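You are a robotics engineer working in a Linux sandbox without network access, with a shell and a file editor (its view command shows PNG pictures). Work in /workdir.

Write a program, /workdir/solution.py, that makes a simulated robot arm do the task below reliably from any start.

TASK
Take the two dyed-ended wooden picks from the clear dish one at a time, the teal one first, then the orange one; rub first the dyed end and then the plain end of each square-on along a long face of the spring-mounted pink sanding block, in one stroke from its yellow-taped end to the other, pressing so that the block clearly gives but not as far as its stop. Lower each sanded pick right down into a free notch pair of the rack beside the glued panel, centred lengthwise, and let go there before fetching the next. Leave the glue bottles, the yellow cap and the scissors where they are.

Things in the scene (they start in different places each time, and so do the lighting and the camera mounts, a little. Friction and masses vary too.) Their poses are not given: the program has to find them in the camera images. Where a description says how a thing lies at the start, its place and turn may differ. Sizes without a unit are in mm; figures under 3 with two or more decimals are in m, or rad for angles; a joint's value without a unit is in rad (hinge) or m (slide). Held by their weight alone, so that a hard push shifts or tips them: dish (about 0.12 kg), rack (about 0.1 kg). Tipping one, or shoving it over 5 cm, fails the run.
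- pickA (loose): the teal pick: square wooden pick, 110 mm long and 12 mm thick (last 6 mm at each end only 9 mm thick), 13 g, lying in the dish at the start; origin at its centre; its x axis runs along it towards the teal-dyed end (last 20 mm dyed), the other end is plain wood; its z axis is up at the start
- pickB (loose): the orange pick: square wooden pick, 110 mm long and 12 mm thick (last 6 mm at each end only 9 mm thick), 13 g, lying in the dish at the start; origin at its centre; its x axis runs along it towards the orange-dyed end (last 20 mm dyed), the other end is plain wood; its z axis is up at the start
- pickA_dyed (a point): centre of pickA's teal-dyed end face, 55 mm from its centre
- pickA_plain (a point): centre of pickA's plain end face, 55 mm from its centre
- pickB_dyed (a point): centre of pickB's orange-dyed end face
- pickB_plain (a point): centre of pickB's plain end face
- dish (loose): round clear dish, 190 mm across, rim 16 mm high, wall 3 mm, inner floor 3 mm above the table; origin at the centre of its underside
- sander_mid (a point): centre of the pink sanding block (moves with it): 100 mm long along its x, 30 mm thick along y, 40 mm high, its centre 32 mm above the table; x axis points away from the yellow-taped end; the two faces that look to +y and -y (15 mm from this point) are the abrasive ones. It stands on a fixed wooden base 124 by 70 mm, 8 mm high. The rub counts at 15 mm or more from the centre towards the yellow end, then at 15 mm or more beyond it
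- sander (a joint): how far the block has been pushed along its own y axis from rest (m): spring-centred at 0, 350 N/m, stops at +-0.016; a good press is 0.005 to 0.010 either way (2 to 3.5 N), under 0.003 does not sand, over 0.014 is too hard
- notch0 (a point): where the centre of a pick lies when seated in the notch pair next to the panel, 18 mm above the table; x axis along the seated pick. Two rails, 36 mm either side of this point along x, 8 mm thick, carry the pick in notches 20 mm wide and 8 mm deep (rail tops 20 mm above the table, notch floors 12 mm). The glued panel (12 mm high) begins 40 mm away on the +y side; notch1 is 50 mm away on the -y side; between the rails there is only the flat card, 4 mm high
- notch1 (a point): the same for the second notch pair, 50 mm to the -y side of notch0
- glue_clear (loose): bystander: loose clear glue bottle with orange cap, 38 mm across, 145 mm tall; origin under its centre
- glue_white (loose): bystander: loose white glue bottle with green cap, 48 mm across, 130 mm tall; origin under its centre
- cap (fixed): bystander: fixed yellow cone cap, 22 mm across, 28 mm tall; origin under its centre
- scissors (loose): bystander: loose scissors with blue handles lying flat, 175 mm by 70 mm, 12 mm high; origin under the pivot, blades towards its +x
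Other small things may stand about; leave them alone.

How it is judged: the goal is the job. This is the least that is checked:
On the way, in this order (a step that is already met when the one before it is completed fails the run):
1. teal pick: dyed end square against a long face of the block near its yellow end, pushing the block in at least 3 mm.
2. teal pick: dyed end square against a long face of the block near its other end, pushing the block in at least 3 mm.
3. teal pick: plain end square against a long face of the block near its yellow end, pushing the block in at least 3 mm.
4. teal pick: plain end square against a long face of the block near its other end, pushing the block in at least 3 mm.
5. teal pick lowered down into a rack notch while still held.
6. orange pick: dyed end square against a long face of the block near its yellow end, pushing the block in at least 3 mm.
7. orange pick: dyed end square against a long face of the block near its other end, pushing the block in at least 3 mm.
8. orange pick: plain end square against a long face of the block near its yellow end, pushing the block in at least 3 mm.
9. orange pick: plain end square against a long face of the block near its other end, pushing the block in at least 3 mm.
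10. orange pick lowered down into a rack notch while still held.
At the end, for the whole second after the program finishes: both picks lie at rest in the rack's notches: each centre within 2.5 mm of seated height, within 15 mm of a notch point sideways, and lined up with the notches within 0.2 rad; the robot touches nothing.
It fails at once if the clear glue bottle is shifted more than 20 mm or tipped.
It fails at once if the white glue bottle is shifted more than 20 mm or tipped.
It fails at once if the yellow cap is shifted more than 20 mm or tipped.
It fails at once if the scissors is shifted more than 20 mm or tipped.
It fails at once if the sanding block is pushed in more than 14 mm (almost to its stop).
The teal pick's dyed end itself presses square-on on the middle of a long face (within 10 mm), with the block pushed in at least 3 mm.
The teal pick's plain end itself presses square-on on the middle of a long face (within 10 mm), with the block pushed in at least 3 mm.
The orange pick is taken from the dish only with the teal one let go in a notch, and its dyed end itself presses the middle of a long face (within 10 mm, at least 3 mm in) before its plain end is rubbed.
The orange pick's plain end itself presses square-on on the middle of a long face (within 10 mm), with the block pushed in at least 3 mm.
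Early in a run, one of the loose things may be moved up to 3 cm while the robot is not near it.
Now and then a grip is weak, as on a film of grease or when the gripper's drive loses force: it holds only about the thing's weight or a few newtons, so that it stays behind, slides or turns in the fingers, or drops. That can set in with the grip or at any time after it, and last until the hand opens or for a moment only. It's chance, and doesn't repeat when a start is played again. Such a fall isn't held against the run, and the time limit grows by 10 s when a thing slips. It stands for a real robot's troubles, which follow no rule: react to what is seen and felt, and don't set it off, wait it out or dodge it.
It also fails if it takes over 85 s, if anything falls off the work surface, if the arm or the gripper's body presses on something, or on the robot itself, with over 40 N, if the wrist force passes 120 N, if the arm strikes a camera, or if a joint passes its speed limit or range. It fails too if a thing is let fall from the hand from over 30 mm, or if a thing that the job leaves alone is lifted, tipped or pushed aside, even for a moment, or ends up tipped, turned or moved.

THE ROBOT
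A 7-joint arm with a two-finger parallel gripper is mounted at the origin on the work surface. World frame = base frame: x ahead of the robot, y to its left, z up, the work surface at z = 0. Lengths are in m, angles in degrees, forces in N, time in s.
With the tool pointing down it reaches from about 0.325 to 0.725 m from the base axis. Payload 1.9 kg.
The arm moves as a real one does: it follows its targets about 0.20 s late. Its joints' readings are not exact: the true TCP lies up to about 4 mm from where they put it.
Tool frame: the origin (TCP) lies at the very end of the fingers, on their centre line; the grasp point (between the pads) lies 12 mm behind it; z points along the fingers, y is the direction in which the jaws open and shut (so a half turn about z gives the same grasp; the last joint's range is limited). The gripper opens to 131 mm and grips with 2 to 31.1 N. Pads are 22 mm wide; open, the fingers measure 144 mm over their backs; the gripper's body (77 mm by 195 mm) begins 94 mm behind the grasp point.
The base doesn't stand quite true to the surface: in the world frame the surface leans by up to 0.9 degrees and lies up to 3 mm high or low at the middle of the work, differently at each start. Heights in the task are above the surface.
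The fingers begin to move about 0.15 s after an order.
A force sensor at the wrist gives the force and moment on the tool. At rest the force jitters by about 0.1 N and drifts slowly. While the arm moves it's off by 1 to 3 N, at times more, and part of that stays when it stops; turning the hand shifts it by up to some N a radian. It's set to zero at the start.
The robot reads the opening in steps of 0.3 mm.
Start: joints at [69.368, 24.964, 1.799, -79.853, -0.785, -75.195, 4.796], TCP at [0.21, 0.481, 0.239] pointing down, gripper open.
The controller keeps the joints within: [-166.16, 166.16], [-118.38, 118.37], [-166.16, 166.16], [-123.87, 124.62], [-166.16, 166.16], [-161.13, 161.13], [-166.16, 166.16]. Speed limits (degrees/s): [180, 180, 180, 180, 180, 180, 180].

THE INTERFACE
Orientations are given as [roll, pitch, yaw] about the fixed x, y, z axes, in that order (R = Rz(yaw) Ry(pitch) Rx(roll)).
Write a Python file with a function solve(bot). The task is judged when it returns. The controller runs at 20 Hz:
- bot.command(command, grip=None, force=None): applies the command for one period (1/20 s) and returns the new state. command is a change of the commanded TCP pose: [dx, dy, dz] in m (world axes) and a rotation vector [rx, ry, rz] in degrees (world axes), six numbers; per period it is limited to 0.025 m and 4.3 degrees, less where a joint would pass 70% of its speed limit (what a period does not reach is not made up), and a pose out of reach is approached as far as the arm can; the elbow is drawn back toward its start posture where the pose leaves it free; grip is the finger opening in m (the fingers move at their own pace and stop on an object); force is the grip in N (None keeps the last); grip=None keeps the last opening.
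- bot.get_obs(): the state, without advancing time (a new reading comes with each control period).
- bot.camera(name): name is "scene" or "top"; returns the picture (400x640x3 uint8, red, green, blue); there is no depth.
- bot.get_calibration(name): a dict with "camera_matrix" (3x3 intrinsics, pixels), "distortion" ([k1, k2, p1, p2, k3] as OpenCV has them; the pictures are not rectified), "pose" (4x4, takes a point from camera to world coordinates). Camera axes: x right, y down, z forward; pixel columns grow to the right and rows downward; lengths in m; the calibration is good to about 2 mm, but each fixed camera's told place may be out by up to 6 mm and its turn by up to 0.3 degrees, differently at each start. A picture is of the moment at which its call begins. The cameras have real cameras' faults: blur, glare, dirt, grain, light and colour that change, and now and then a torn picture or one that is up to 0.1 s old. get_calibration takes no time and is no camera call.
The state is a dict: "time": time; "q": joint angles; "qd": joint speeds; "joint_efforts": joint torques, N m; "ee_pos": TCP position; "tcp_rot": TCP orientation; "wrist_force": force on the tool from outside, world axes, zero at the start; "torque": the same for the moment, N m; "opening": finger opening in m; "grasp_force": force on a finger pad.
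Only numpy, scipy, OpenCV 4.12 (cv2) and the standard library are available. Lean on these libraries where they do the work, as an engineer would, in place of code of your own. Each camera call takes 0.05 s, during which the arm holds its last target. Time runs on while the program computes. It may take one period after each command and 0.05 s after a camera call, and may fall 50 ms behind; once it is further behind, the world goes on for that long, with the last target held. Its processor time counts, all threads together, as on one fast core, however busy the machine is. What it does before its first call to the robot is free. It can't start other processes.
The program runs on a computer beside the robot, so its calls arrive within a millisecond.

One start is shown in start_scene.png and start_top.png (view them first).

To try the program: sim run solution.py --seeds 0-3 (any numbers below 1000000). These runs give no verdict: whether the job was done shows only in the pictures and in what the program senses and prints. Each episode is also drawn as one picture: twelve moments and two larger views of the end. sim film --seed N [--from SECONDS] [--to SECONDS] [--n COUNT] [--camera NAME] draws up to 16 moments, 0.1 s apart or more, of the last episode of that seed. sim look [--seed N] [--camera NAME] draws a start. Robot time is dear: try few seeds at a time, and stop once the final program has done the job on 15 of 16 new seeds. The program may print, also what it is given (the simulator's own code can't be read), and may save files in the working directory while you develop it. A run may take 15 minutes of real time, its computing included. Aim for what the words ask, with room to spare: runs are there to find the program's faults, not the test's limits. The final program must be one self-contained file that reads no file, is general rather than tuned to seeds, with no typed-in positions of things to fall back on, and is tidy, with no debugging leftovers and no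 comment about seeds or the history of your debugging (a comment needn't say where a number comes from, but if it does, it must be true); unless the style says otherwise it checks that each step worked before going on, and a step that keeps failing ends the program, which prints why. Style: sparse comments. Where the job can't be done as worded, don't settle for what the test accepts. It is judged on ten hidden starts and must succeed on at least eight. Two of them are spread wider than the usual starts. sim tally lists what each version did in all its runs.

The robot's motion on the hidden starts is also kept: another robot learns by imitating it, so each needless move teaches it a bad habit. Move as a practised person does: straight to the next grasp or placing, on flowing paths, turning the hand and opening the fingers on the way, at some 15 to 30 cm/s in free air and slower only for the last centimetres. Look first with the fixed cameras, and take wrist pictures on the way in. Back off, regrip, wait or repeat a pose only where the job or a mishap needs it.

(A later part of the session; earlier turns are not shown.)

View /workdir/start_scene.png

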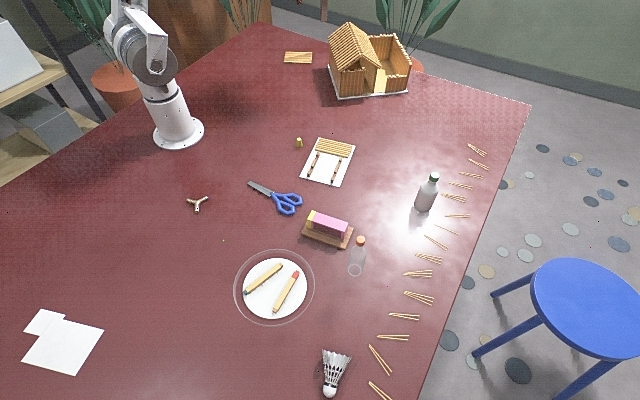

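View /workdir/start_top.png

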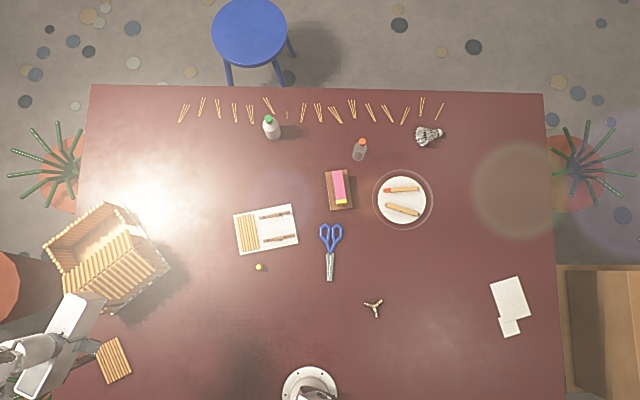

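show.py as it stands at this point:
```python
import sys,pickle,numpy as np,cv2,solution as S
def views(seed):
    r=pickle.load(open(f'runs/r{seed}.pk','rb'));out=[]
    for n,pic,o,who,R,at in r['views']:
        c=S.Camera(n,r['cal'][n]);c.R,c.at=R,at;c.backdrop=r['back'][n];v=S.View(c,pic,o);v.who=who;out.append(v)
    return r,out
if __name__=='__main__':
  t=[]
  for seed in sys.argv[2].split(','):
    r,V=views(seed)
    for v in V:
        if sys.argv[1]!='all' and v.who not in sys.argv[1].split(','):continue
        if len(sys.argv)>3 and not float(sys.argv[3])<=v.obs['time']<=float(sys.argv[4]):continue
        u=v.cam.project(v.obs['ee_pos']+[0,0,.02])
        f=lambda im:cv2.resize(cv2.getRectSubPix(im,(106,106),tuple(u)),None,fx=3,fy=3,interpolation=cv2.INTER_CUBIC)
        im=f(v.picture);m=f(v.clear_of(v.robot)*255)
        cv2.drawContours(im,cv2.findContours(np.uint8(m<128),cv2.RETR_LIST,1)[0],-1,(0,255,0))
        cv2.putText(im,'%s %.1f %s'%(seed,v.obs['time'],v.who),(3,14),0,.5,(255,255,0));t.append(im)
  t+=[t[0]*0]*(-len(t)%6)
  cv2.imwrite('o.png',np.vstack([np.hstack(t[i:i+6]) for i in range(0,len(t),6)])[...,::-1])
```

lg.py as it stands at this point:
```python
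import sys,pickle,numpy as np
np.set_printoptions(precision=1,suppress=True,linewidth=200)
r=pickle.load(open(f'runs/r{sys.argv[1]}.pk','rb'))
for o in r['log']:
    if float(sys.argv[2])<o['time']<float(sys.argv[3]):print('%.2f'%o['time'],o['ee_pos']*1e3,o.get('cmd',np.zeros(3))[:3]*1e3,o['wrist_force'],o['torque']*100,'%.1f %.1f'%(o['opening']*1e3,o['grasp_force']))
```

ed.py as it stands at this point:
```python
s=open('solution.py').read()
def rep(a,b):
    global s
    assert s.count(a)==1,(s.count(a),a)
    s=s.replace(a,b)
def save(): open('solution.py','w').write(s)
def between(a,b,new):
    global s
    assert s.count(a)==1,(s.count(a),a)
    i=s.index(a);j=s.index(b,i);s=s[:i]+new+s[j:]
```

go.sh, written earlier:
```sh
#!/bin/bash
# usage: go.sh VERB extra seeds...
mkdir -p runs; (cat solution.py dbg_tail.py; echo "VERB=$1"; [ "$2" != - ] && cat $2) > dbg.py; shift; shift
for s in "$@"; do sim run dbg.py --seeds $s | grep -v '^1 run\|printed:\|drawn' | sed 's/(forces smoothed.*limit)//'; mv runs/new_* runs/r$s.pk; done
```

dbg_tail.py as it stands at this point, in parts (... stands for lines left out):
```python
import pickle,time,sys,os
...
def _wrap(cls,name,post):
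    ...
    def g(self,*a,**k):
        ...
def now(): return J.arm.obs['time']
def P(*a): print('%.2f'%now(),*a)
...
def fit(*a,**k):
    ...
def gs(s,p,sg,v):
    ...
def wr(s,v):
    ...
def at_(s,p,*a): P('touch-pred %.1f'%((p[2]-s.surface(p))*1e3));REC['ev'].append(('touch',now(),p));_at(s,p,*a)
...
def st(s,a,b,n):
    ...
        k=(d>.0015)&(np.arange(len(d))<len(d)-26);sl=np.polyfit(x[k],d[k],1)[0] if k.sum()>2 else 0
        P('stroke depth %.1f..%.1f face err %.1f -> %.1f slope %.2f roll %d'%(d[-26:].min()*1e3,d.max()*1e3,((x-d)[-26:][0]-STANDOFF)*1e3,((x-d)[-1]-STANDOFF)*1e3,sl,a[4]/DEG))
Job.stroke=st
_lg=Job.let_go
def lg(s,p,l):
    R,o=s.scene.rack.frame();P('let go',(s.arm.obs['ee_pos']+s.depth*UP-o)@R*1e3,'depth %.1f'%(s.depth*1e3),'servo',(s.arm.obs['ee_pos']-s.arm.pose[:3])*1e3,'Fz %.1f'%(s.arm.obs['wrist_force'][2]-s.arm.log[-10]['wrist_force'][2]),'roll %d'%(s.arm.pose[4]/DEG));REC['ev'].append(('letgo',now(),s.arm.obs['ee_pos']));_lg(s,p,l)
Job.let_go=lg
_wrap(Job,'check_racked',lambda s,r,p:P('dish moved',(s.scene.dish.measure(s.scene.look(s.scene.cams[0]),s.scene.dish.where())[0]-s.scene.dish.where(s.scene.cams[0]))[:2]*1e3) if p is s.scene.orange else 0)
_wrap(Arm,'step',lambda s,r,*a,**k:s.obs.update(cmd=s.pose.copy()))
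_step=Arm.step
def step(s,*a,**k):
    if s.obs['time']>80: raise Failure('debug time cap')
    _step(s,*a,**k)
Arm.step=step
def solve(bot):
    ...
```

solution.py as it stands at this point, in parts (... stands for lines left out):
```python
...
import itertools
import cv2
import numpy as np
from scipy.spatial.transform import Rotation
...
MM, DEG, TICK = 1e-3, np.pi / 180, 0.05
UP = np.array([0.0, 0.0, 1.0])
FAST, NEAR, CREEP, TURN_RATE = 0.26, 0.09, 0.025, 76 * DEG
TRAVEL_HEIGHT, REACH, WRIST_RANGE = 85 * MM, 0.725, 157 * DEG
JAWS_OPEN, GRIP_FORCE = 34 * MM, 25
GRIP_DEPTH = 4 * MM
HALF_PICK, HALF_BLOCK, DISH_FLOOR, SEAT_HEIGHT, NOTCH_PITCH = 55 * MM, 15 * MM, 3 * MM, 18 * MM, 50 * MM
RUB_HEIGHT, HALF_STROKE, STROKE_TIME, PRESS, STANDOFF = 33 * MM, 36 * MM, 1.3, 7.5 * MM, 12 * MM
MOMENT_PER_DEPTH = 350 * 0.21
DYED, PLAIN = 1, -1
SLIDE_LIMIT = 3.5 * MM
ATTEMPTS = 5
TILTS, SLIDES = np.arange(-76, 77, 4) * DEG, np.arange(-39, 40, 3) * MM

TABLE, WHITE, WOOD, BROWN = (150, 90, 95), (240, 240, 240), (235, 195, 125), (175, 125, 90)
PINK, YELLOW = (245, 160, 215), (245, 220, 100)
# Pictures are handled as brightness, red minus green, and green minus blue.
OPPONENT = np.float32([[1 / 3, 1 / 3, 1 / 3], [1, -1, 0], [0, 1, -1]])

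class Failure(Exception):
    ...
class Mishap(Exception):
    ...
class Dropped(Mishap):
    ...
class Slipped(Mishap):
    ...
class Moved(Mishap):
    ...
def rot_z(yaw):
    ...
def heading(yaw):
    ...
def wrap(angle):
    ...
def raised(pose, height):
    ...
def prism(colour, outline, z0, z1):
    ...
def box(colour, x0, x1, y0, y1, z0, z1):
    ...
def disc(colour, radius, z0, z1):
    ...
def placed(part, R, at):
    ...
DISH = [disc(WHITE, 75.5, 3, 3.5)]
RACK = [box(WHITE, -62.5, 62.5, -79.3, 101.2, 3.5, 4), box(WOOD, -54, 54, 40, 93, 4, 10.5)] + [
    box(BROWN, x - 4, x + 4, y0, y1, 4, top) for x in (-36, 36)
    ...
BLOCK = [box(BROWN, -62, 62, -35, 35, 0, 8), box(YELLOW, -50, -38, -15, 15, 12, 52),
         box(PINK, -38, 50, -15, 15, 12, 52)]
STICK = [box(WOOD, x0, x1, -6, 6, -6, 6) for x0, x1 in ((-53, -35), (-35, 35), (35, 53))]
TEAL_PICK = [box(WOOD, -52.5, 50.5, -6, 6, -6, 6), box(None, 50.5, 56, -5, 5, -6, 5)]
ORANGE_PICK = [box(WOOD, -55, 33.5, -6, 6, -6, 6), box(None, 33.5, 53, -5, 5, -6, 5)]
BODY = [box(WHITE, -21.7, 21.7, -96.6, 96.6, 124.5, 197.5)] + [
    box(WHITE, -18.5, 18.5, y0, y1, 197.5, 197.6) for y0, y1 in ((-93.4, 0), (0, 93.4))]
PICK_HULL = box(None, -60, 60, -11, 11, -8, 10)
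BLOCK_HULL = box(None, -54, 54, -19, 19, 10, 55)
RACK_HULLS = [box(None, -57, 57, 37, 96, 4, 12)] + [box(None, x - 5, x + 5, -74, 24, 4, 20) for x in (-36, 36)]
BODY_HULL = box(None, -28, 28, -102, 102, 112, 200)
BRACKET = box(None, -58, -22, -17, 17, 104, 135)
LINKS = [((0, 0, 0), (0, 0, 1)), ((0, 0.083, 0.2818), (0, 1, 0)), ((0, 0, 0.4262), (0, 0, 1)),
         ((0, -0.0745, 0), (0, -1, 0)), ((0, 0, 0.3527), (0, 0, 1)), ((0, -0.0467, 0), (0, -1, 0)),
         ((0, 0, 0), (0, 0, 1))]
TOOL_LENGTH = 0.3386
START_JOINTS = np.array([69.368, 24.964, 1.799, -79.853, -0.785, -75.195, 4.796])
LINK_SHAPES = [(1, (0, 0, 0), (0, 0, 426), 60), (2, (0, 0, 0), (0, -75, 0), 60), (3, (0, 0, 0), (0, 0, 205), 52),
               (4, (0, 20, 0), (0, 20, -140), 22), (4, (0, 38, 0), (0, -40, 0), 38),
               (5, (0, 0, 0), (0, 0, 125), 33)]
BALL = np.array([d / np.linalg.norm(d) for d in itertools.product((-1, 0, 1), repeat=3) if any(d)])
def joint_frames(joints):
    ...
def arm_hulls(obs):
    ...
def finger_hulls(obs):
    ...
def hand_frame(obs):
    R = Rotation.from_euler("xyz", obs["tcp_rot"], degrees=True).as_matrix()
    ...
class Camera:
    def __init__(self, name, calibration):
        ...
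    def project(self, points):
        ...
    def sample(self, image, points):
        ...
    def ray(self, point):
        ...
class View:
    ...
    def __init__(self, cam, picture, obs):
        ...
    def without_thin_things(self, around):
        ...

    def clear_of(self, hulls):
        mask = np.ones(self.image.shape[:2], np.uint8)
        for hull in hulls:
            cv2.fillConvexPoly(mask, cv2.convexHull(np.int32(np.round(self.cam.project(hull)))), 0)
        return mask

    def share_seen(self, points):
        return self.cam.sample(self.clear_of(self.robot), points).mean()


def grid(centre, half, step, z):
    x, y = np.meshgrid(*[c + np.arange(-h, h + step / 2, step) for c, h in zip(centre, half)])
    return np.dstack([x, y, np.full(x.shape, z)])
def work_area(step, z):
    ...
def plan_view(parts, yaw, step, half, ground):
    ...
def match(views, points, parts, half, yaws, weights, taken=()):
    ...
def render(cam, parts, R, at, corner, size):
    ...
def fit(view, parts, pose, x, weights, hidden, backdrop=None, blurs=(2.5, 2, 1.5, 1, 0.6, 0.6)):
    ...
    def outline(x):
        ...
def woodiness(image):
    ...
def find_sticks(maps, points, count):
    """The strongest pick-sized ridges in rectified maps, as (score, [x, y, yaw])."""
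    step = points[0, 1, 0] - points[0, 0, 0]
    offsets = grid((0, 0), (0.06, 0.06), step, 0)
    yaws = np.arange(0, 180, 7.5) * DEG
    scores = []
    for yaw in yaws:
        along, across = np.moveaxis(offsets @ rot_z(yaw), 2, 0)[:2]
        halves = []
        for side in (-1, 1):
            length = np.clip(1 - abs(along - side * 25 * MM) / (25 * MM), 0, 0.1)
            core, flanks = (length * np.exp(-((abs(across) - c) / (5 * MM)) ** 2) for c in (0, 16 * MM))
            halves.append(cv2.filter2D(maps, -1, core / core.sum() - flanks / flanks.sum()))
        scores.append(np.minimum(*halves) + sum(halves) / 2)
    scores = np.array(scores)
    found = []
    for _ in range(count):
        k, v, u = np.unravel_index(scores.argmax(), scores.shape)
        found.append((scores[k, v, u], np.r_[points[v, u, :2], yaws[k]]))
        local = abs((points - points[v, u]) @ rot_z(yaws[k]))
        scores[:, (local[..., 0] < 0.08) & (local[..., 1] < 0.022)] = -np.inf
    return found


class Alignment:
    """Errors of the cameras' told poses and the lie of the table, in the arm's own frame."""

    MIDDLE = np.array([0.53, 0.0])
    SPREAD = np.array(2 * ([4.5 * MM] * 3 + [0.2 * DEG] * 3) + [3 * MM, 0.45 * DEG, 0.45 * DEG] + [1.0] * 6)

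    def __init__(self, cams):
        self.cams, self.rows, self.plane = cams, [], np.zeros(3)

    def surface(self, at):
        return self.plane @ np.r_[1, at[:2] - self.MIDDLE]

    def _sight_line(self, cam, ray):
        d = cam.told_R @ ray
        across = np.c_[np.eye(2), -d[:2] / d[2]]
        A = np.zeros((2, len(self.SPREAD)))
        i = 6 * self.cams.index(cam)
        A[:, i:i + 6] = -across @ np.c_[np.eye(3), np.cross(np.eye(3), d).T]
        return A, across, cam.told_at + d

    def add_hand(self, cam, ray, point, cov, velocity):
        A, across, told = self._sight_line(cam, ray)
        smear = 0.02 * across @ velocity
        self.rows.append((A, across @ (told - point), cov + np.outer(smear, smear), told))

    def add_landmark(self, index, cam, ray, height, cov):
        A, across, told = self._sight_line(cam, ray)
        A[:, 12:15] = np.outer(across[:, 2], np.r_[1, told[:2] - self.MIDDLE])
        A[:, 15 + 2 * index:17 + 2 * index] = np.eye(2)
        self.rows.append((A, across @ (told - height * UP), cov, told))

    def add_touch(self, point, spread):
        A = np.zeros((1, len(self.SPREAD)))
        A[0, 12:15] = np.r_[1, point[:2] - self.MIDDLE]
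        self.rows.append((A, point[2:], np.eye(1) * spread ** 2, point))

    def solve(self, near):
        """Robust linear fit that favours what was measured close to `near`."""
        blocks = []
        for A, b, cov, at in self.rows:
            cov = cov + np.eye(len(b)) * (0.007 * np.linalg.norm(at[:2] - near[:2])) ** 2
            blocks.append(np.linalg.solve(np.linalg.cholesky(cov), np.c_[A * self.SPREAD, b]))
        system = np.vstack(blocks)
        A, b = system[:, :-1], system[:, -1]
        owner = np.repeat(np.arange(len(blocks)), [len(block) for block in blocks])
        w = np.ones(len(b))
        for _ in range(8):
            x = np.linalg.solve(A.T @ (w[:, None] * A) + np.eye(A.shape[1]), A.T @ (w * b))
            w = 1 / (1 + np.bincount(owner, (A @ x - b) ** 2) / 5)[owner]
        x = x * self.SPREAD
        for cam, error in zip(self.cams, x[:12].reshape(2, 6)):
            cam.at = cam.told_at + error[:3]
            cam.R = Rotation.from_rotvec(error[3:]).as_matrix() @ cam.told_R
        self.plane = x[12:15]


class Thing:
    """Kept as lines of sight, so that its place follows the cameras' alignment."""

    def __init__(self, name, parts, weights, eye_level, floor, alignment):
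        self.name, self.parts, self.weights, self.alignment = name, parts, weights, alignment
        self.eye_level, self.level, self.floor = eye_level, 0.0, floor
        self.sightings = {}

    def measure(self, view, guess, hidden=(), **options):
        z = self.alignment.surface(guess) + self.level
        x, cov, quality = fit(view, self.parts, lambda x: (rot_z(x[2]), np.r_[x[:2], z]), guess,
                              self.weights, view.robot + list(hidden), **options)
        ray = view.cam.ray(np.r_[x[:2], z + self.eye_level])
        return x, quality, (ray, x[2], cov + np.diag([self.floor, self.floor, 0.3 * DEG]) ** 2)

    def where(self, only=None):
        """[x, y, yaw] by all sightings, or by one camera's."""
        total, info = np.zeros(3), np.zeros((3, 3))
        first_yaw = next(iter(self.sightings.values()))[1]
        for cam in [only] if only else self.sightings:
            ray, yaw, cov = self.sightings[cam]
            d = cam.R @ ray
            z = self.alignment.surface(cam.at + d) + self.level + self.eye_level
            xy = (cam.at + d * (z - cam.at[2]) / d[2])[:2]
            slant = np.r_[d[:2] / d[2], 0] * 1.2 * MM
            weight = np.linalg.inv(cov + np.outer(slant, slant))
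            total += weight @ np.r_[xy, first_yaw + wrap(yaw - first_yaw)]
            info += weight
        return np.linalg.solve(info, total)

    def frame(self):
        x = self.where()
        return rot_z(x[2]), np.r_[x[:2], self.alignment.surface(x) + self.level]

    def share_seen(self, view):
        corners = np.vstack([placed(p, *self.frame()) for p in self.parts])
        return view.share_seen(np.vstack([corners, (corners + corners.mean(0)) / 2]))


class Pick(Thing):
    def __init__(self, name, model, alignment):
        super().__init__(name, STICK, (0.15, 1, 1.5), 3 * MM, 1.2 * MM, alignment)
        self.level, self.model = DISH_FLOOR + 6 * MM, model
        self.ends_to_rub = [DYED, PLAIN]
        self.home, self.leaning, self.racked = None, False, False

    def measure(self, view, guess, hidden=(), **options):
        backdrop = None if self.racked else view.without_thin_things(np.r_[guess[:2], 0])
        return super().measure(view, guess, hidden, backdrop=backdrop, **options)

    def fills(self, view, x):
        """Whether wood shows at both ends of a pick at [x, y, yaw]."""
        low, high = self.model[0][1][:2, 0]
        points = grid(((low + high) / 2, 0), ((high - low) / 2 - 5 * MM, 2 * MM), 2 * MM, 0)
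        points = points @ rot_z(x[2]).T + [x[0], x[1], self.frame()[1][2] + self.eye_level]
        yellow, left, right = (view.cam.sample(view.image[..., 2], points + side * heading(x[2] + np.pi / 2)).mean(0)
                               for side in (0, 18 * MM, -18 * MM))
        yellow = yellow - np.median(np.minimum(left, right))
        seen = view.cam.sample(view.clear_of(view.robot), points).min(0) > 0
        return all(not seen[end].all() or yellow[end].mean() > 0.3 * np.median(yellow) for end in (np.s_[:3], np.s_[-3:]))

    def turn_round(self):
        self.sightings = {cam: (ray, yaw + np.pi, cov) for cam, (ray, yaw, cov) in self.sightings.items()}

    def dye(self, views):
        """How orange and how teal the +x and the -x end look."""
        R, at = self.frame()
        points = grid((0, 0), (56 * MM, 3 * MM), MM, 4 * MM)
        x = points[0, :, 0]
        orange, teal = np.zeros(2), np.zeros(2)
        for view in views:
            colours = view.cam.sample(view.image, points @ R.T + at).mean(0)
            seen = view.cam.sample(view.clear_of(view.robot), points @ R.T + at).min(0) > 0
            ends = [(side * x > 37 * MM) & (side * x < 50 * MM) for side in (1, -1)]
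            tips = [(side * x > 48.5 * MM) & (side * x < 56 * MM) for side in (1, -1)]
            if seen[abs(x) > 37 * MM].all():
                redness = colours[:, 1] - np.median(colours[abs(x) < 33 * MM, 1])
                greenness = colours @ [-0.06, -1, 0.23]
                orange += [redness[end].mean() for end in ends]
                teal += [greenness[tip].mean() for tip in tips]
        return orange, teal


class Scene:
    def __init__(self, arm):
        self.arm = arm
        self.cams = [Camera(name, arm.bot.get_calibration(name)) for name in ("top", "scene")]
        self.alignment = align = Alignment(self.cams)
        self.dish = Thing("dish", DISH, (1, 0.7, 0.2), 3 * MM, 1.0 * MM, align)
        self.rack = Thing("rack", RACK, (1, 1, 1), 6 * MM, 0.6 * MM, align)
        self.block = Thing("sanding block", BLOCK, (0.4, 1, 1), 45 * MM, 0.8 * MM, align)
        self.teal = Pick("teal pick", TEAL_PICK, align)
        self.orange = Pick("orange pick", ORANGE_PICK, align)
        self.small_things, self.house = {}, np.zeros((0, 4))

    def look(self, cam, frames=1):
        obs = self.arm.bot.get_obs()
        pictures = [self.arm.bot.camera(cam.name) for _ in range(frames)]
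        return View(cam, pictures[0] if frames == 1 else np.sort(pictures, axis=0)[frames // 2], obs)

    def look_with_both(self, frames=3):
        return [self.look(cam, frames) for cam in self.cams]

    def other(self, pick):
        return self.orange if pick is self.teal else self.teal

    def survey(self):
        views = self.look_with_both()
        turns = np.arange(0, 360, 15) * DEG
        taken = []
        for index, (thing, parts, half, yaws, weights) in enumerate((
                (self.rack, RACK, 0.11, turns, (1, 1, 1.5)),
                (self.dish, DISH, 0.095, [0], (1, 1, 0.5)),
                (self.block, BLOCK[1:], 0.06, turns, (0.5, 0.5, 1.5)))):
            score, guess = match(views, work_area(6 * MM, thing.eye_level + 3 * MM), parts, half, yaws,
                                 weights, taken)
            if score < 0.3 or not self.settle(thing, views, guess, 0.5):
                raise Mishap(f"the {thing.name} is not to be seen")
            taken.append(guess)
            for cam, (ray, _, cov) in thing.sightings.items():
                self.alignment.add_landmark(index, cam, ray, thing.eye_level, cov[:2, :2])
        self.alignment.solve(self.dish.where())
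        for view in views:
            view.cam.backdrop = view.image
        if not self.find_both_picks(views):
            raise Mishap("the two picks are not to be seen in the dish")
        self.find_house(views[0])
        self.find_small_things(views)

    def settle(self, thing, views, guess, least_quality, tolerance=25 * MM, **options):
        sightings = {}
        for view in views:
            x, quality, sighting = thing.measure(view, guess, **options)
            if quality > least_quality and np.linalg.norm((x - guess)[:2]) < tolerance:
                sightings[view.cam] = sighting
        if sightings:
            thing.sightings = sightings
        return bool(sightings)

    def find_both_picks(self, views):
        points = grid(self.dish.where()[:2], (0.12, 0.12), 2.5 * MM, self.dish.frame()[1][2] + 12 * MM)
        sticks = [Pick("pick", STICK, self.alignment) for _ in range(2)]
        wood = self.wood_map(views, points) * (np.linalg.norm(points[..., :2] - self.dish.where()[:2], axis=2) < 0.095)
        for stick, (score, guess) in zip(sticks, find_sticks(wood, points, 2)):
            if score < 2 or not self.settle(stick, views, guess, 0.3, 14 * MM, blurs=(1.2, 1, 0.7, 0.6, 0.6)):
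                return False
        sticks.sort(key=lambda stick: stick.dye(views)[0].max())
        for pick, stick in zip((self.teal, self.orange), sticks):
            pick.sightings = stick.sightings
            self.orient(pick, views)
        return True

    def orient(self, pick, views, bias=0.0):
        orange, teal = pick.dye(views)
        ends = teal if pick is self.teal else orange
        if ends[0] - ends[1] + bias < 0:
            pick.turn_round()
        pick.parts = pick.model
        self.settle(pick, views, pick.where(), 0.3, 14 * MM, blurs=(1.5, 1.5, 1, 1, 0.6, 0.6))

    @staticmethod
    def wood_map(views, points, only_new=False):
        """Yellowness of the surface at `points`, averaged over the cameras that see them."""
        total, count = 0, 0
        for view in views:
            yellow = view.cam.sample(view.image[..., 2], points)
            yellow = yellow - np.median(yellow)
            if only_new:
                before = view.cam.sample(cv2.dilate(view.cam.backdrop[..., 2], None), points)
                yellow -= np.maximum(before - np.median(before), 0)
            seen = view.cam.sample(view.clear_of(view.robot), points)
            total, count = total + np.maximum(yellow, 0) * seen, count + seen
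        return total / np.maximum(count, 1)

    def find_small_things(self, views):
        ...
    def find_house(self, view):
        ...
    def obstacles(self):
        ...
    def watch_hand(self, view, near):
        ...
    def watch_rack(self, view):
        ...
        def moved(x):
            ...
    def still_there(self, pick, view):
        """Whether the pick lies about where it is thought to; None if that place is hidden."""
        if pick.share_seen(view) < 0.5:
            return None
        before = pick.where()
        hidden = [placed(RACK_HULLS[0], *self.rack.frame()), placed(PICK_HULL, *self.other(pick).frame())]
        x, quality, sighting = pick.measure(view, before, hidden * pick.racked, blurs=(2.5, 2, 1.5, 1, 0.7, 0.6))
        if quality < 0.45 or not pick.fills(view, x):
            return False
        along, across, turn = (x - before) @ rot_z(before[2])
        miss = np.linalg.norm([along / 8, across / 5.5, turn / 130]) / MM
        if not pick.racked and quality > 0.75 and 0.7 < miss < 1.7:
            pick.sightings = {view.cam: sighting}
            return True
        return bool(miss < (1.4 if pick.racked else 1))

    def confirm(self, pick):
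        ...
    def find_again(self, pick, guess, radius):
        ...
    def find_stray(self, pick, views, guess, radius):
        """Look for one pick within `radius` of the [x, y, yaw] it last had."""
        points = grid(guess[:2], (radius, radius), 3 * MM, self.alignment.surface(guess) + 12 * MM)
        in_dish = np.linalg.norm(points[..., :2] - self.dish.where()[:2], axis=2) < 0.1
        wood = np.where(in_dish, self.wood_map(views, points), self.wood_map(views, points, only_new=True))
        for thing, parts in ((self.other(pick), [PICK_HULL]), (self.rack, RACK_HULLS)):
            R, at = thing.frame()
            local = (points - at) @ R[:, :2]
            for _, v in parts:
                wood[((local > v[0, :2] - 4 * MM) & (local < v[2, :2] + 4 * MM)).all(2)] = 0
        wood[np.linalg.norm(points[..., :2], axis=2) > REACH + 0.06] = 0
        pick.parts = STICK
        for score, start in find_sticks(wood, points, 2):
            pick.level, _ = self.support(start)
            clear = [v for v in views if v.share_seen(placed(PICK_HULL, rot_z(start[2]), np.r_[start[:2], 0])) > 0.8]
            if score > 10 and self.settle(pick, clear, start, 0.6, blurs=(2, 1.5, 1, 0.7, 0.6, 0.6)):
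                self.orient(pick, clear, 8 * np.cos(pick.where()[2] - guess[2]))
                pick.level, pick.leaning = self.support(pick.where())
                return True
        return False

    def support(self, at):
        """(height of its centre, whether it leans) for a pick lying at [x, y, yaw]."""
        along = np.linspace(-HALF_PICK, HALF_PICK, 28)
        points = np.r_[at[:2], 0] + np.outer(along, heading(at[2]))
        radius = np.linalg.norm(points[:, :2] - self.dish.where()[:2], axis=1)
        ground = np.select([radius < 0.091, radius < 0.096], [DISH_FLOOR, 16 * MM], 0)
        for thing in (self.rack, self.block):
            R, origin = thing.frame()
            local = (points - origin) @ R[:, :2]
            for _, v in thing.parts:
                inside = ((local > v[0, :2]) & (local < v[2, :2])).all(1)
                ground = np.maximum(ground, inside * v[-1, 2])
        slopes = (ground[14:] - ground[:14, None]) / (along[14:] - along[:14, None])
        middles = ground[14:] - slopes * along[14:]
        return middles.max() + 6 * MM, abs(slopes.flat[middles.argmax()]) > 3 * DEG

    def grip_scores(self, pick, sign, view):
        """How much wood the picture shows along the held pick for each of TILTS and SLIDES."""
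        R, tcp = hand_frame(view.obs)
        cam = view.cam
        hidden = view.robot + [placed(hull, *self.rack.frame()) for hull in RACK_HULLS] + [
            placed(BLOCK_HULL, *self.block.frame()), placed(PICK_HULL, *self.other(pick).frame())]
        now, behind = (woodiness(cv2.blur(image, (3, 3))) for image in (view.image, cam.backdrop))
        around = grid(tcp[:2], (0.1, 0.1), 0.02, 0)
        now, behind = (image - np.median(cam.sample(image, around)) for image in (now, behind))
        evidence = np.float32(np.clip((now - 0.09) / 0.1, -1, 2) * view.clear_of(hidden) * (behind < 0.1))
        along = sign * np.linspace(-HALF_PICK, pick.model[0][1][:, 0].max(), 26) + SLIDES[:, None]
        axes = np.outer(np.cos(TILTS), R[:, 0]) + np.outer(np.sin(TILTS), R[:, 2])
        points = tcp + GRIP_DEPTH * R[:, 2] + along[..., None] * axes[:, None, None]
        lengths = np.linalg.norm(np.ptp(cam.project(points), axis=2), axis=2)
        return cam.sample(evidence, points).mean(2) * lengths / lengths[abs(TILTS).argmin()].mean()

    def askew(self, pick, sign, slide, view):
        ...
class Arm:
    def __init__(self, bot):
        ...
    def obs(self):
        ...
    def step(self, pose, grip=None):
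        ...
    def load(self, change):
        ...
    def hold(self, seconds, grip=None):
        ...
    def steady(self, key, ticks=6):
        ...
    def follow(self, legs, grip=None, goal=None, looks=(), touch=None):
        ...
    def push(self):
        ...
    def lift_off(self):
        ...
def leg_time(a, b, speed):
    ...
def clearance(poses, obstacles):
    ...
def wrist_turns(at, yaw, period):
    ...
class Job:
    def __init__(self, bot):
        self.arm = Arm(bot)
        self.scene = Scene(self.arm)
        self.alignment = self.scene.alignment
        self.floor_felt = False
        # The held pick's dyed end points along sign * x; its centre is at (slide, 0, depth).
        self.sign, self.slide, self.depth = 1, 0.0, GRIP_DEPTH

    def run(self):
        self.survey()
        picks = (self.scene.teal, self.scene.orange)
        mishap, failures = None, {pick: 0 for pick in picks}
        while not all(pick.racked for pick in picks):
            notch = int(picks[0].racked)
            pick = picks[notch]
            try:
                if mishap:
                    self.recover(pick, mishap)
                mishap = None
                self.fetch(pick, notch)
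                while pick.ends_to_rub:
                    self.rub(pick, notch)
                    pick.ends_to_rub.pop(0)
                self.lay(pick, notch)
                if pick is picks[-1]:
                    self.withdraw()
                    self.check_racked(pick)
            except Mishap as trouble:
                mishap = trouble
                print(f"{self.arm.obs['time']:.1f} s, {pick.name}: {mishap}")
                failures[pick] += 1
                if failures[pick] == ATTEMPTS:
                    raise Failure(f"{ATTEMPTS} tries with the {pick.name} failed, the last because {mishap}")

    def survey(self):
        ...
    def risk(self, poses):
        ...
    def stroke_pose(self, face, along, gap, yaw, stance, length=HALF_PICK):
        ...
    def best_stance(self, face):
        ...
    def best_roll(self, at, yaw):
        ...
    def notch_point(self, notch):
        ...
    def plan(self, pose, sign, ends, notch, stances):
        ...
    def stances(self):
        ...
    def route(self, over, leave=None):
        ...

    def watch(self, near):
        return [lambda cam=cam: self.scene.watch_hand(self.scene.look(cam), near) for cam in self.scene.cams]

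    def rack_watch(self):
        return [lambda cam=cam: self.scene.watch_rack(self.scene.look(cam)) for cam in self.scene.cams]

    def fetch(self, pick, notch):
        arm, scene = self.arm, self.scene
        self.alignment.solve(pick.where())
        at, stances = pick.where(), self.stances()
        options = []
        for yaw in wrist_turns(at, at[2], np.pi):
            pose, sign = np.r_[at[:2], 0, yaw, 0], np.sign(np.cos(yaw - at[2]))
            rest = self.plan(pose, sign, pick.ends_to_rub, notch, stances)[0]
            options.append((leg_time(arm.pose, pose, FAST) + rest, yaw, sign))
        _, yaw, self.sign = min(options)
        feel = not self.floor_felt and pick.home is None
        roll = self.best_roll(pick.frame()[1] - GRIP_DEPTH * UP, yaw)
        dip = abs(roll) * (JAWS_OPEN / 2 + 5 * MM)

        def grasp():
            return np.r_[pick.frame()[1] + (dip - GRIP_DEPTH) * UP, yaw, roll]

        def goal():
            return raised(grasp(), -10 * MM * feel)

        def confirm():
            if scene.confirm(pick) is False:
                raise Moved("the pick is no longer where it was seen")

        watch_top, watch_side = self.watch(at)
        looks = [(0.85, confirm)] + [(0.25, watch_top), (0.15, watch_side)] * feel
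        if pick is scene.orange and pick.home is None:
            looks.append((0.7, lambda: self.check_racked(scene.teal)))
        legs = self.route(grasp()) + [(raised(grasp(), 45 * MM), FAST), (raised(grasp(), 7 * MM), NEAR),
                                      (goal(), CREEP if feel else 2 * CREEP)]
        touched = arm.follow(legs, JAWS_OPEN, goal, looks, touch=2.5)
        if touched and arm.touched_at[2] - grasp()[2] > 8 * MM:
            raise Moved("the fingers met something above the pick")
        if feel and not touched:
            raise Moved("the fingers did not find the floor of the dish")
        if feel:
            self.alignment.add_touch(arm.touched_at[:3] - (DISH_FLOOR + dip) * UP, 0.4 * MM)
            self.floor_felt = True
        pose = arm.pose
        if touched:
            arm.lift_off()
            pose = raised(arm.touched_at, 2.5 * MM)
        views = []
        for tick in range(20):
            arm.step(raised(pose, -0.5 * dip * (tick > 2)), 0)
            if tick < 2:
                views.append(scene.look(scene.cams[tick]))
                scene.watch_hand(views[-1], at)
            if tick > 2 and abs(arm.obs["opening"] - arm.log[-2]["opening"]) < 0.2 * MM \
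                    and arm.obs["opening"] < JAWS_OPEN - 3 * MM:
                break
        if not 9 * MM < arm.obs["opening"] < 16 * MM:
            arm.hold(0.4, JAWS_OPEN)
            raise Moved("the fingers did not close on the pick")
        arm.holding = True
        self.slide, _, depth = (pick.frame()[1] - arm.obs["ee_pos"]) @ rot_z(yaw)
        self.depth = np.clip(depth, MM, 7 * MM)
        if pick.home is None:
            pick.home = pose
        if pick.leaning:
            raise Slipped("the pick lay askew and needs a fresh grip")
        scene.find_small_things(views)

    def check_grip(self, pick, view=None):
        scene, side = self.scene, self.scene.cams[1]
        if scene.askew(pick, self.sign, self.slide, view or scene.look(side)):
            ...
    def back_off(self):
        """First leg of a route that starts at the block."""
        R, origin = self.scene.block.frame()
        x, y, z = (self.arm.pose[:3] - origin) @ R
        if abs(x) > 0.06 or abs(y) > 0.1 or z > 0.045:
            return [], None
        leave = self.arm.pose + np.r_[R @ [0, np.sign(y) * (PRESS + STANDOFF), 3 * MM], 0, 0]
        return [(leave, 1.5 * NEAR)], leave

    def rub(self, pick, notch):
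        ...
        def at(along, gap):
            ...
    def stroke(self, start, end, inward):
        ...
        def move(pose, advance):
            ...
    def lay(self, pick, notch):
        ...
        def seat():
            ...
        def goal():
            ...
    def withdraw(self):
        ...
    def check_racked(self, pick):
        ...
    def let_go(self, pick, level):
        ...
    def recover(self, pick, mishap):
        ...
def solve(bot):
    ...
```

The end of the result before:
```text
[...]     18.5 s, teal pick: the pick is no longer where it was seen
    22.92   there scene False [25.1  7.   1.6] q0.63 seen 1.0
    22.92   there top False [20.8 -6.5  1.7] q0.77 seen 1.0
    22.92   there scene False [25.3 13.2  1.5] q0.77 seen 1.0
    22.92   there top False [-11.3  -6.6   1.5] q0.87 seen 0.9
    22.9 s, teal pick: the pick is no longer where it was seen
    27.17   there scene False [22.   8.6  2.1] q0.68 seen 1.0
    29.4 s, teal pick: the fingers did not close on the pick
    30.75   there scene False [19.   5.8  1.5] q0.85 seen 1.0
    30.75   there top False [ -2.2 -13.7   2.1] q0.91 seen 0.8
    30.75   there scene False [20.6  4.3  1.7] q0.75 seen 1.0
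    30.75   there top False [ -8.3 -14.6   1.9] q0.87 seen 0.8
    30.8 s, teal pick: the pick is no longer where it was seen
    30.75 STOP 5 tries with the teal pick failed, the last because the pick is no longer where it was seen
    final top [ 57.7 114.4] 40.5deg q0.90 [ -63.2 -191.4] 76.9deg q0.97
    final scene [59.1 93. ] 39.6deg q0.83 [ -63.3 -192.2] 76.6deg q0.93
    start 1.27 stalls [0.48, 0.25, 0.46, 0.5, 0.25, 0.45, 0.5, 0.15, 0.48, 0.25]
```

```bash
cd /workdir; wc -l solution.py; sed -i 's/s.scene.dish.where(s.scene.cams\[0\]))/s.scene.dish.where())/' dbg_tail.py; cat > t20.py <<'E'
from show import *
t=[]
for seed,at in ((13,(.41,.34)),(12,(.52,.3)),(14,(.6,.12))):
    r,V=views(seed);W=[v for v in V if v.who=='look_with_both'][2:]
    for v in (W+W)[:6]:
        u=v.cam.project(np.r_[at,0]);im=cv2.resize(cv2.getRectSubPix(v.picture,(100,100),tuple(u)),None,fx=3.2,fy=3.2,interpolation=cv2.INTER_CUBIC)
        cv2.putText(im,'%s %.1f'%(seed,v.obs['time']),(3,14),0,.5,(255,255,0));t.append(im)
cv2.imwrite('o.png',np.vstack([np.hstack(t[i:i+6]) for i in range(0,len(t),6)])[...,::-1])
E
python3 t20.py; python3 lg.py 12 32 38.5 | awk 'NR%4==0'
```

View /workdir/o.png

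```text
1238 solution.py
32.22 [523.8 275.3 136.4] [523.1 267.3 120.2] [-0.6 -0.2  0.6] [0.8 0.8 0.6] 34.0 0.0
32.42 [523.8 267.3 114.7] [522.2 260.2  73. ] [-0.5  0.9  0.9] [-1.9  0.9  0.5] 34.0 0.0
32.62 [522.5 261.2  71.2] [522.1 259.4  37.8] [-0.6  0.7  0.7] [-0.3  2.2  0.4] 34.0 0.0
32.82 [522.2 259.2  38.6] [522.1 259.4  18.9] [ 0.  -0.3  0.3] [-0.4  0.6  1.1] 34.0 0.0
33.02 [522.4 259.4  18.8] [522.1 259.4   4.9] [-0.7  0.2  0.2] [ 0.3 -0.1  0.8] 34.0 0.0
33.22 [522.  259.4   5.7] [522.1 259.4   0.7] [-0.2 -0.1  0.2] [1.5 0.8 1.5] 34.0 0.0
33.47 [522.  259.4   1.3] [522.1 259.4   0.6] [-0.4  0.   0.3] [-0.3  0.2  0.3] 34.0 0.0
33.72 [521.7 259.3   0.7] [522.1 259.3   0.6] [-0.5  0.2  0.4] [0.3 2.9 0.7] 11.7 25.0
33.92 [522.  258.8   0.7] [522.6 251.4   3.4] [-0.2  0.1  0.6] [0.5 2.1 0.4] 12.1 4.7
34.12 [521.8 249.8   5.9] [523.4 240.6  31.8] [ 0.8  1.1 -0.6] [-1.5 -0.3 -0.8] 11.7 25.0
34.32 [523.1 240.9  37.6] [522.4 240.1  73.3] [-0.2  0.   0.7] [-1.4 -0.1  0.1] 11.7 25.0
34.52 [523.3 239.3  72.7] [517.8 241.1  83.1] [-0.5  0.1  0.9] [-1.4 -0.7  0.4] 11.7 25.0
34.72 [517.8 240.3  82.6] [512.1 242.2  83.1] [ 0.  -0.6  0.1] [-0.1 -0.6  0.4] 11.7 25.0
34.92 [511.8 241.6  84.9] [506.4 243.4  83.1] [-0.5  0.5  0.3] [-0.9  0.7 -0. ] 11.7 25.0
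35.12 [506.2 243.1  85.1] [500.7 244.6  83.1] [ 0.2 -0.8 -0.4] [0.2 0.3 0.5] 11.7 25.0
35.32 [500.9 244.7  85.4] [495.  245.7  83.1] [-0.6 -0.7 -0.2] [-1.1 -0.5  0.9] 11.7 25.0
35.52 [495.2 246.1  85.3] [489.3 246.9  83.1] [-0.2  0.7  0.2] [-1.1 -0.4 -0.3] 11.7 25.0
35.72 [489.4 247.4  85.3] [483.6 248.1  83.1] [-0.6 -0.4  0.4] [-0.8 -1.6  0.2] 11.7 25.0
35.92 [483.7 248.7  85.2] [477.9 249.2  83. ] [-0.1  0.2 -0.3] [-1.5 -1.   1.5] 11.7 25.0
36.12 [478.  250.   85.2] [472.2 250.4  83. ] [ 0.4 -0.3 -0.7] [-3.7 -0.4  1.5] 11.7 25.0
36.32 [472.2 251.3  85.1] [466.5 251.5  82.9] [ 0.7  0.9 -0.8] [-2.4 -1.6  1.5] 11.7 25.0
36.52 [466.6 252.6  85. ] [460.9 252.7  82.9] [-0.4  0.5  0.2] [-2.  -0.5  0.3] 11.7 25.0
36.72 [460.9 253.9  84.8] [455.7 253.8  77.7] [0.5 0.5 0.5] [-2.2  0.6  0.9] 11.7 25.0
36.92 [456.9 255.6  75.8] [453.9 256.3  49.4] [0.1 1.1 1.3] [-0.9  0.3  0.4] 11.7 25.0
37.12 [454.4 258.9  50.4] [453.3 263.4  30.6] [ 0.2  1.4 -0.4] [-2.2  0.3  1.3] 11.7 25.0
37.37 [453.3 264.6  30.8] [453.2 266.   26.7] [ 0.1 -0.1 -0. ] [-1.9 -0.   0.2] 11.7 25.0
37.62 [453.  265.9  26.8] [452.7 270.5  27. ] [-0.1 -0.2 -0.1] [-2.8 -0.8  0.3] 11.7 25.0
37.82 [452.2 270.8  26.8] [452.3 276.5  27. ] [-0.2  0.1  0.2] [-1.7 -1.6  1.1] 11.7 25.0
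38.02 [451.9 276.7  26.9] [451.9 282.5  27. ] [-0.1 -0.1 -0.2] [-1.7  0.4  0.5] 11.7 25.0
38.22 [451.7 282.8  27. ] [451.4 288.5  27. ] [ 0.2  0.1 -0.1] [-2.7  0.1 -0.1] 11.7 25.0
38.42 [451.5 288.9  27. ] [451.  294.5  27. ] [-0.2  0.3  0.5] [-2.6 -1.9 -0.4] 11.7 25.0
```

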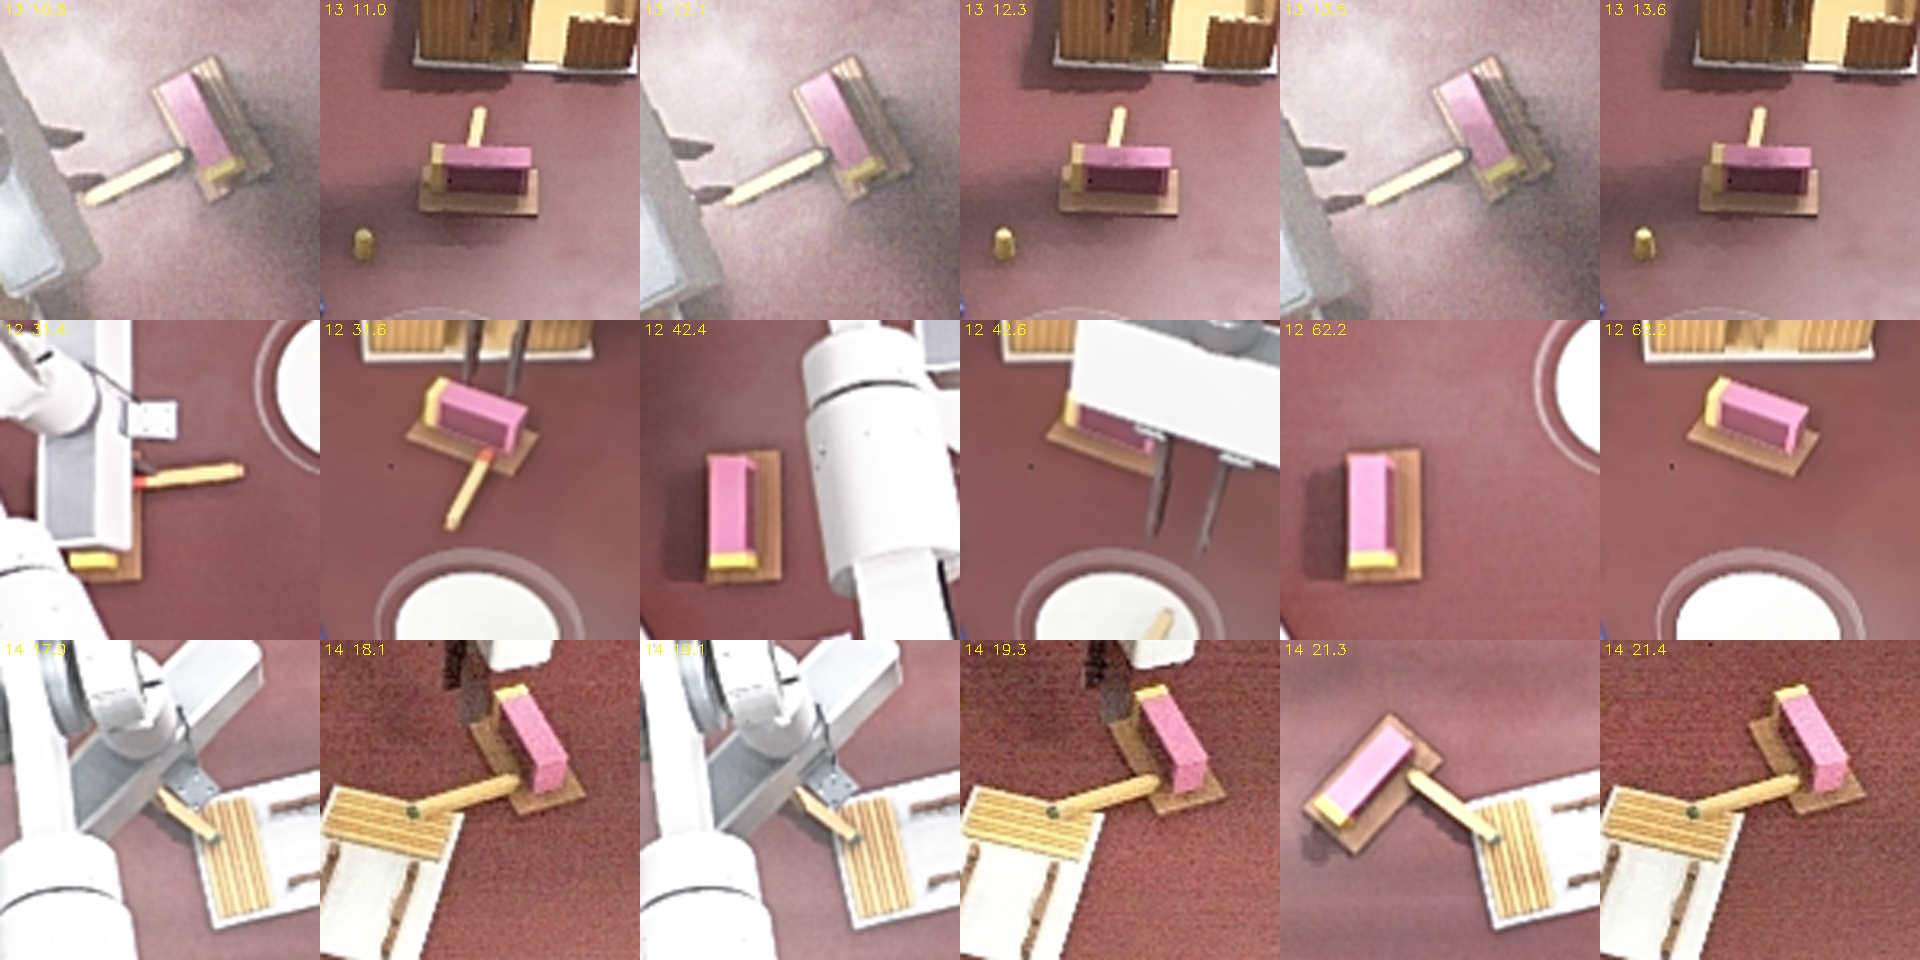

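```bash
cd /workdir; python3 - <<'E'
from ed import *
rep('''                before = view.cam.sample(cv2.dilate(view.cam.backdrop[..., 2], None), points)
                yellow -= np.maximum(before - np.median(before), 0)
            seen = view.cam.sample(view.clear_of(view.robot), points)
''','''                now, before = (view.cam.sample(image, points) for image in (view.image, view.cam.backdrop))
                gain = np.median(now[..., 0] / (before[..., 0] + 1))
                yellow = np.minimum(yellow, 0.6 * np.linalg.norm(now - gain * before, axis=2))
            seen = view.cam.sample(view.clear_of(view.robot + self.screens()), points)
''')
rep('''    @staticmethod
    def wood_map(views,''','''    def screens(self):
        """Things that hide a pick or would be taken for part of one."""
        return [placed(BLOCK_HULL, *self.block.frame()), placed(RACK_HULLS[0], *self.rack.frame())]

    def wood_map(self, views,''')
between("        for thing, parts in ((self.other(pick), [PICK_HULL])","        wood[np.linalg.norm(points[..., :2], axis=2) > REACH",'''        for thing, parts in ((self.other(pick), [PICK_HULL]), (self.rack, RACK_HULLS[1:])):
            R, at = thing.frame()
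            local = (points - at) @ R[:, :2]
            for _, v in parts:
                wood[((local > v[0, :2] - 4 * MM) & (local < v[2, :2] + 4 * MM)).all(2)] = 0
''')
between("            pick.level, _ = self.support(start)","    def grip_scores",'''            pick.level, _ = self.support(start)
            line = np.r_[start[:2], self.alignment.surface(start) + pick.level] + np.outer(ALONG, heading(start[2]))
            clear = [view for view in views if view.share_seen(line, self.screens()[:1]) > 0.8]
            if score > 10 and self.settle(pick, clear, start, 0.55, hidden=self.screens(), blurs=(1.5, 1, 0.7, 0.6)):
                self.orient(pick, clear, 8 * np.cos(pick.where()[2] - guess[2]))
                pick.level, pick.awkward = self.support(pick.where())
                return True
        return False

    def ground(self, points):
        """Height of the known things under `points`."""
        radius = np.linalg.norm(points[:, :2] - self.dish.where()[:2], axis=1)
        height = np.select([radius < 0.091, radius < 0.096], [DISH_FLOOR, 16 * MM], 0)
        for thing in (self.rack, self.block):
            R, origin = thing.frame()
            local = (points - origin) @ R[:, :2]
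            for _, v in thing.parts:
                inside = ((local > v[0, :2]) & (local < v[2, :2])).all(1)
                height = np.maximum(height, inside * v[-1, 2])
        return height

    def support(self, at):
        """(height of its centre, whether it may be leaning on something) for a pick at [x, y, yaw]."""
        under, around = (self.ground(np.r_[at[:2], 0] + np.outer(k * ALONG, heading(at[2]))) for k in (1, 1.45))
        half = len(ALONG) // 2
        slopes = (under[half:] - under[:half, None]) / (ALONG[half:] - ALONG[:half, None])
        return (under[half:] - slopes * ALONG[half:]).max() + 6 * MM, around.any() and (under != DISH_FLOOR).any()

''')
rep("TILTS, SLIDES =","ALONG = np.linspace(-HALF_PICK, HALF_PICK, 28)\nTILTS, SLIDES =")
rep('''    def share_seen(self, points):
        return self.cam.sample(self.clear_of(self.robot), points).mean()''','''    def share_seen(self, points, hidden=()):
        return self.cam.sample(self.clear_of(self.robot + list(hidden)), points).mean()''')
rep("14 * MM, blurs=(1.5, 1.5, 1, 1, 0.6, 0.6))","14 * MM, hidden=self.screens(),\n                    blurs=(1.5, 1.5, 1, 1, 0.6, 0.6))")
rep("hidden = [placed(RACK_HULLS[0], *self.rack.frame()), placed(PICK_HULL, *self.other(pick).frame())]","hidden = self.screens() + [placed(PICK_HULL, *self.other(pick).frame())]")
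import ed; ed.s=ed.s.replace("leaning,","awkward,").replace(".leaning",".awkward")
rep("self.fetch(pick, notch)\n","self.fetch(pick, notch, just_seen)\n")
rep('''                if mishap:
                    self.recover(pick, mishap)
                mishap = None
''','''                just_seen = mishap is not None
                if mishap:
                    self.recover(pick, mishap)
                    mishap = None
''')
rep("def fetch(self, pick, notch):","def fetch(self, pick, notch, just_seen):")
rep("looks = [(0.85, confirm)] + [(0.25, watch_top), (0.15, watch_side)] * feel","looks = [(0.85, confirm)] * (not just_seen) + [(0.25, watch_top), (0.15, watch_side)] * first_touch")
rep('''        feel = not self.floor_felt and pick.home is None
''','''        first_touch = scene.teal.home is None
        feel = first_touch or (pick.awkward and pick.level < 30 * MM)
        opening = JAWS_OPEN + 10 * MM * pick.awkward
''')
rep("        self.floor_felt = False\n","")
rep("dip = abs(roll) * (JAWS_OPEN / 2","dip = abs(roll) * (opening / 2")
rep("touched = arm.follow(legs, JAWS_OPEN, goal","touched = arm.follow(legs, opening, goal")
between("        if feel and not touched:","        pose = arm.pose\n        if touched",'''        if first_touch:
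            if not touched:
                raise Moved("the fingers did not find the floor of the dish")
            self.alignment.add_touch(arm.touched_at[:3] - (DISH_FLOOR + dip) * UP, 0.4 * MM)
''')
rep('''and arm.obs["opening"] < JAWS_OPEN - 3 * MM''','''and arm.obs["opening"] < opening - 3 * MM''')
rep('''if not 9 * MM < arm.obs["opening"] < 16 * MM:
            arm.hold(0.4, JAWS_OPEN)''','''if not 9 * MM < arm.obs["opening"] < (19 if pick.awkward else 14) * MM:
            arm.hold(0.4, opening)''')
rep('''raise Slipped("the pick lay askew and needs a fresh grip")''','''raise Slipped("the pick lay awkwardly and needs a fresh grip in the dish")''')
rep("or abs(y) > 0.1 or z > 0.045","or abs(y) > 0.1 or not 0.02 < z < 0.045")
rep("ATTEMPTS = 5","ATTEMPTS = 6")
save()
E
t(){ (cat inj.py; echo "MODE='$2';NTH=$3;DELAY=$4")>x.py; echo "== $@"; ./go.sh 0 x.py $1 | grep -v "touch-pred\|dish moved"; }
t 13 drop 1 4.2; t 14 drop 1 10;  t 15 drop 2 7.3; t 20 drop 2 1.0
```

```text
== 13 drop 1 4.2
seed 13: ran (56.77 s, 1.32 s of it while the program computed)
  peaks : {'wrist_N': 12.95, 'joint_speed': 0.34}
    6.12   rack top True [ -6.7 -27.4   0. ] q0.93 seen 1.00
    9.72 stroke depth -0.2..7.6 face err -3.0 -> 10.4 slope 0.00 roll 0
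    9.7 s, teal pick: the press was lost during the stroke
    9.77 injected drop at [405.2 337.8  28.7]
    16.2 s, teal pick: the pick lay awkwardly and needs a fresh grip in the dish
    19.25 let go [-46.6 381.    8.8] depth 1.0 servo [-0.2  0.   2.3] Fz -0.8 roll 0
    27.73 stroke depth 6.6..7.9 face err 1.3 -> 0.6 slope 1.02 roll 0
    31.93 stroke depth 6.2..7.4 face err -2.0 -> -1.3 slope 0.93 roll 0
    36.23 let go [ 0.5 -0.1 18.2] depth 3.6 servo [ 0.1 -0.3 -1.3] Fz 1.3 roll 0
    44.12 stroke depth 6.3..7.5 face err -1.8 -> -1.1 slope 0.91 roll 0
    48.48 stroke depth 6.6..7.9 face err 1.4 -> 0.6 slope 1.02 roll 0
    53.42 let go [  0.3 -50.2  18.6] depth 3.8 servo [ 0.1 -0.4 -1.4] Fz 2.0 roll 0
    54.77 DONE
    final scene [-1.8 -0.9] 0.1deg q0.88 [-2.7 -0.5] 0.1deg q0.89
    start 1.17 stalls [0.15, 0.45, 0.48, 0.47, 0.15]
== 14 drop 1 10
seed 14: ran (37.93 s, 1.82 s of it while the program computed)
  peaks : {'wrist_N': 29.98, 'joint_speed': 0.43}
    8.31   rack scene True [21.  -5.7  0.1] q0.96 seen 1.00
    12.16 stroke depth 6.2..8.0 face err -0.4 -> -0.8 slope 0.95 roll -7
    16.46 stroke depth 6.5..7.6 face err -0.4 -> 0.2 slope 1.00 roll 0
    16.71 injected drop at [600.8 116.3  27.4]
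    17.1 s, teal pick: the pick has left the fingers
    20.2 s, teal pick: the fingers met something above the pick
    25.7 s, teal pick: the fingers met something above the pick
    30.2 s, teal pick: the fingers did not close on the pick
    33.0 s, teal pick: the fingers met something above the pick
    36.0 s, teal pick: the fingers met something above the pick
    36.02 STOP 6 tries with the teal pick failed, the last because the fingers met something above the pick
    final top [ 59.1 178.3] -68.7deg q0.33 [ -64.  -190.8] 76.8deg q0.97
    final scene [ 48.1 176.7] -52.4deg q0.64 [ -63.1 -192.1] 76.7deg q0.95
    start 1.21 stalls [0.49, 0.46, 0.51, 0.5, 0.52, 0.48]
== 15 drop 2 7.3
seed 15: ran (54.59 s, 1.19 s of it while the program computed)
  peaks : {'wrist_N': 9.51, 'joint_speed': 0.49}
    7.22   rack top True [20.  16.2  0.1] q0.96 seen 0.72
    11.43 stroke depth 6.2..7.6 face err -0.4 -> -0.6 slope 0.86 roll 0
    15.68 stroke depth 6.3..7.5 face err -0.2 -> -0.3 slope 0.98 roll 0
    19.23 let go [ 0.9  0.  19.4] depth 3.8 servo [ 0.2 -0.  -1.4] Fz 2.7 roll 0
    28.18 stroke depth 6.6..7.5 face err -0.2 -> -0.0 slope 0.94 roll 0
    30.07 injected drop at [ 448.7 -418.4   25.4]
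    30.12   held exp -0.24 best 0.40 at tilt -68 slide 27 (0.2)
    30.4 s, orange pick: the pick has left the fingers
    33.9 s, orange pick: the pick lay awkwardly and needs a fresh grip in the dish
    38.18 let go [-128.9  219.1   17.7] depth 6.8 servo [-0.4 -0.1  2.4] Fz 0.1 roll 0
    47.19 stroke depth 6.8..7.5 face err -2.2 -> -2.0 slope 1.05 roll 0
    51.14 let go [  0.  -50.3  17.9] depth 3.8 servo [ 0.3 -0.3 -1.3] Fz 1.9 roll 0
    52.59 DONE
    final scene [0.9 0.2] 0.4deg q0.87 [-1.1  0.3] -0.4deg q0.87
    start 1.23 stalls [0.15, 0.46, 0.46, 0.15]
== 20 drop 2 1.0
seed 20: ran (43.18 s, 1.02 s of it while the program computed)
  peaks : {'wrist_N': 9.89, 'joint_speed': 0.32}
    6.17   rack top True [ -1.5 -24.1  -0.2] q0.97 seen 0.95
    10.27 stroke depth 6.5..7.5 face err 1.5 -> 1.1 slope 0.80 roll 0
    14.57 stroke depth 6.6..7.5 face err -2.5 -> -2.2 slope 1.02 roll 7
    18.07 let go [ 0.8 -1.  21.1] depth 3.8 servo [ 0.9 -0.6 -1.4] Fz 1.6 roll 0
    23.57 injected drop at [457.7 141.4  82.4]
    23.9 s, orange pick: the pick has left the fingers
    32.58 stroke depth 6.4..7.4 face err -1.8 -> -1.6 slope 0.99 roll 7
    36.98 stroke depth 6.3..7.5 face err 1.3 -> 0.7 slope 0.96 roll 0
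    39.77 let go [  0.1 -51.   21.9] depth 3.7 servo [ 0.8 -0.6 -1.3] Fz 1.6 roll 0
    41.23 DONE
    final scene [4. 3.] 0.2deg q0.83 [2.2 0.5] 0.6deg q0.90
    start 1.22 stalls [0.15, 0.46, 0.15]
```

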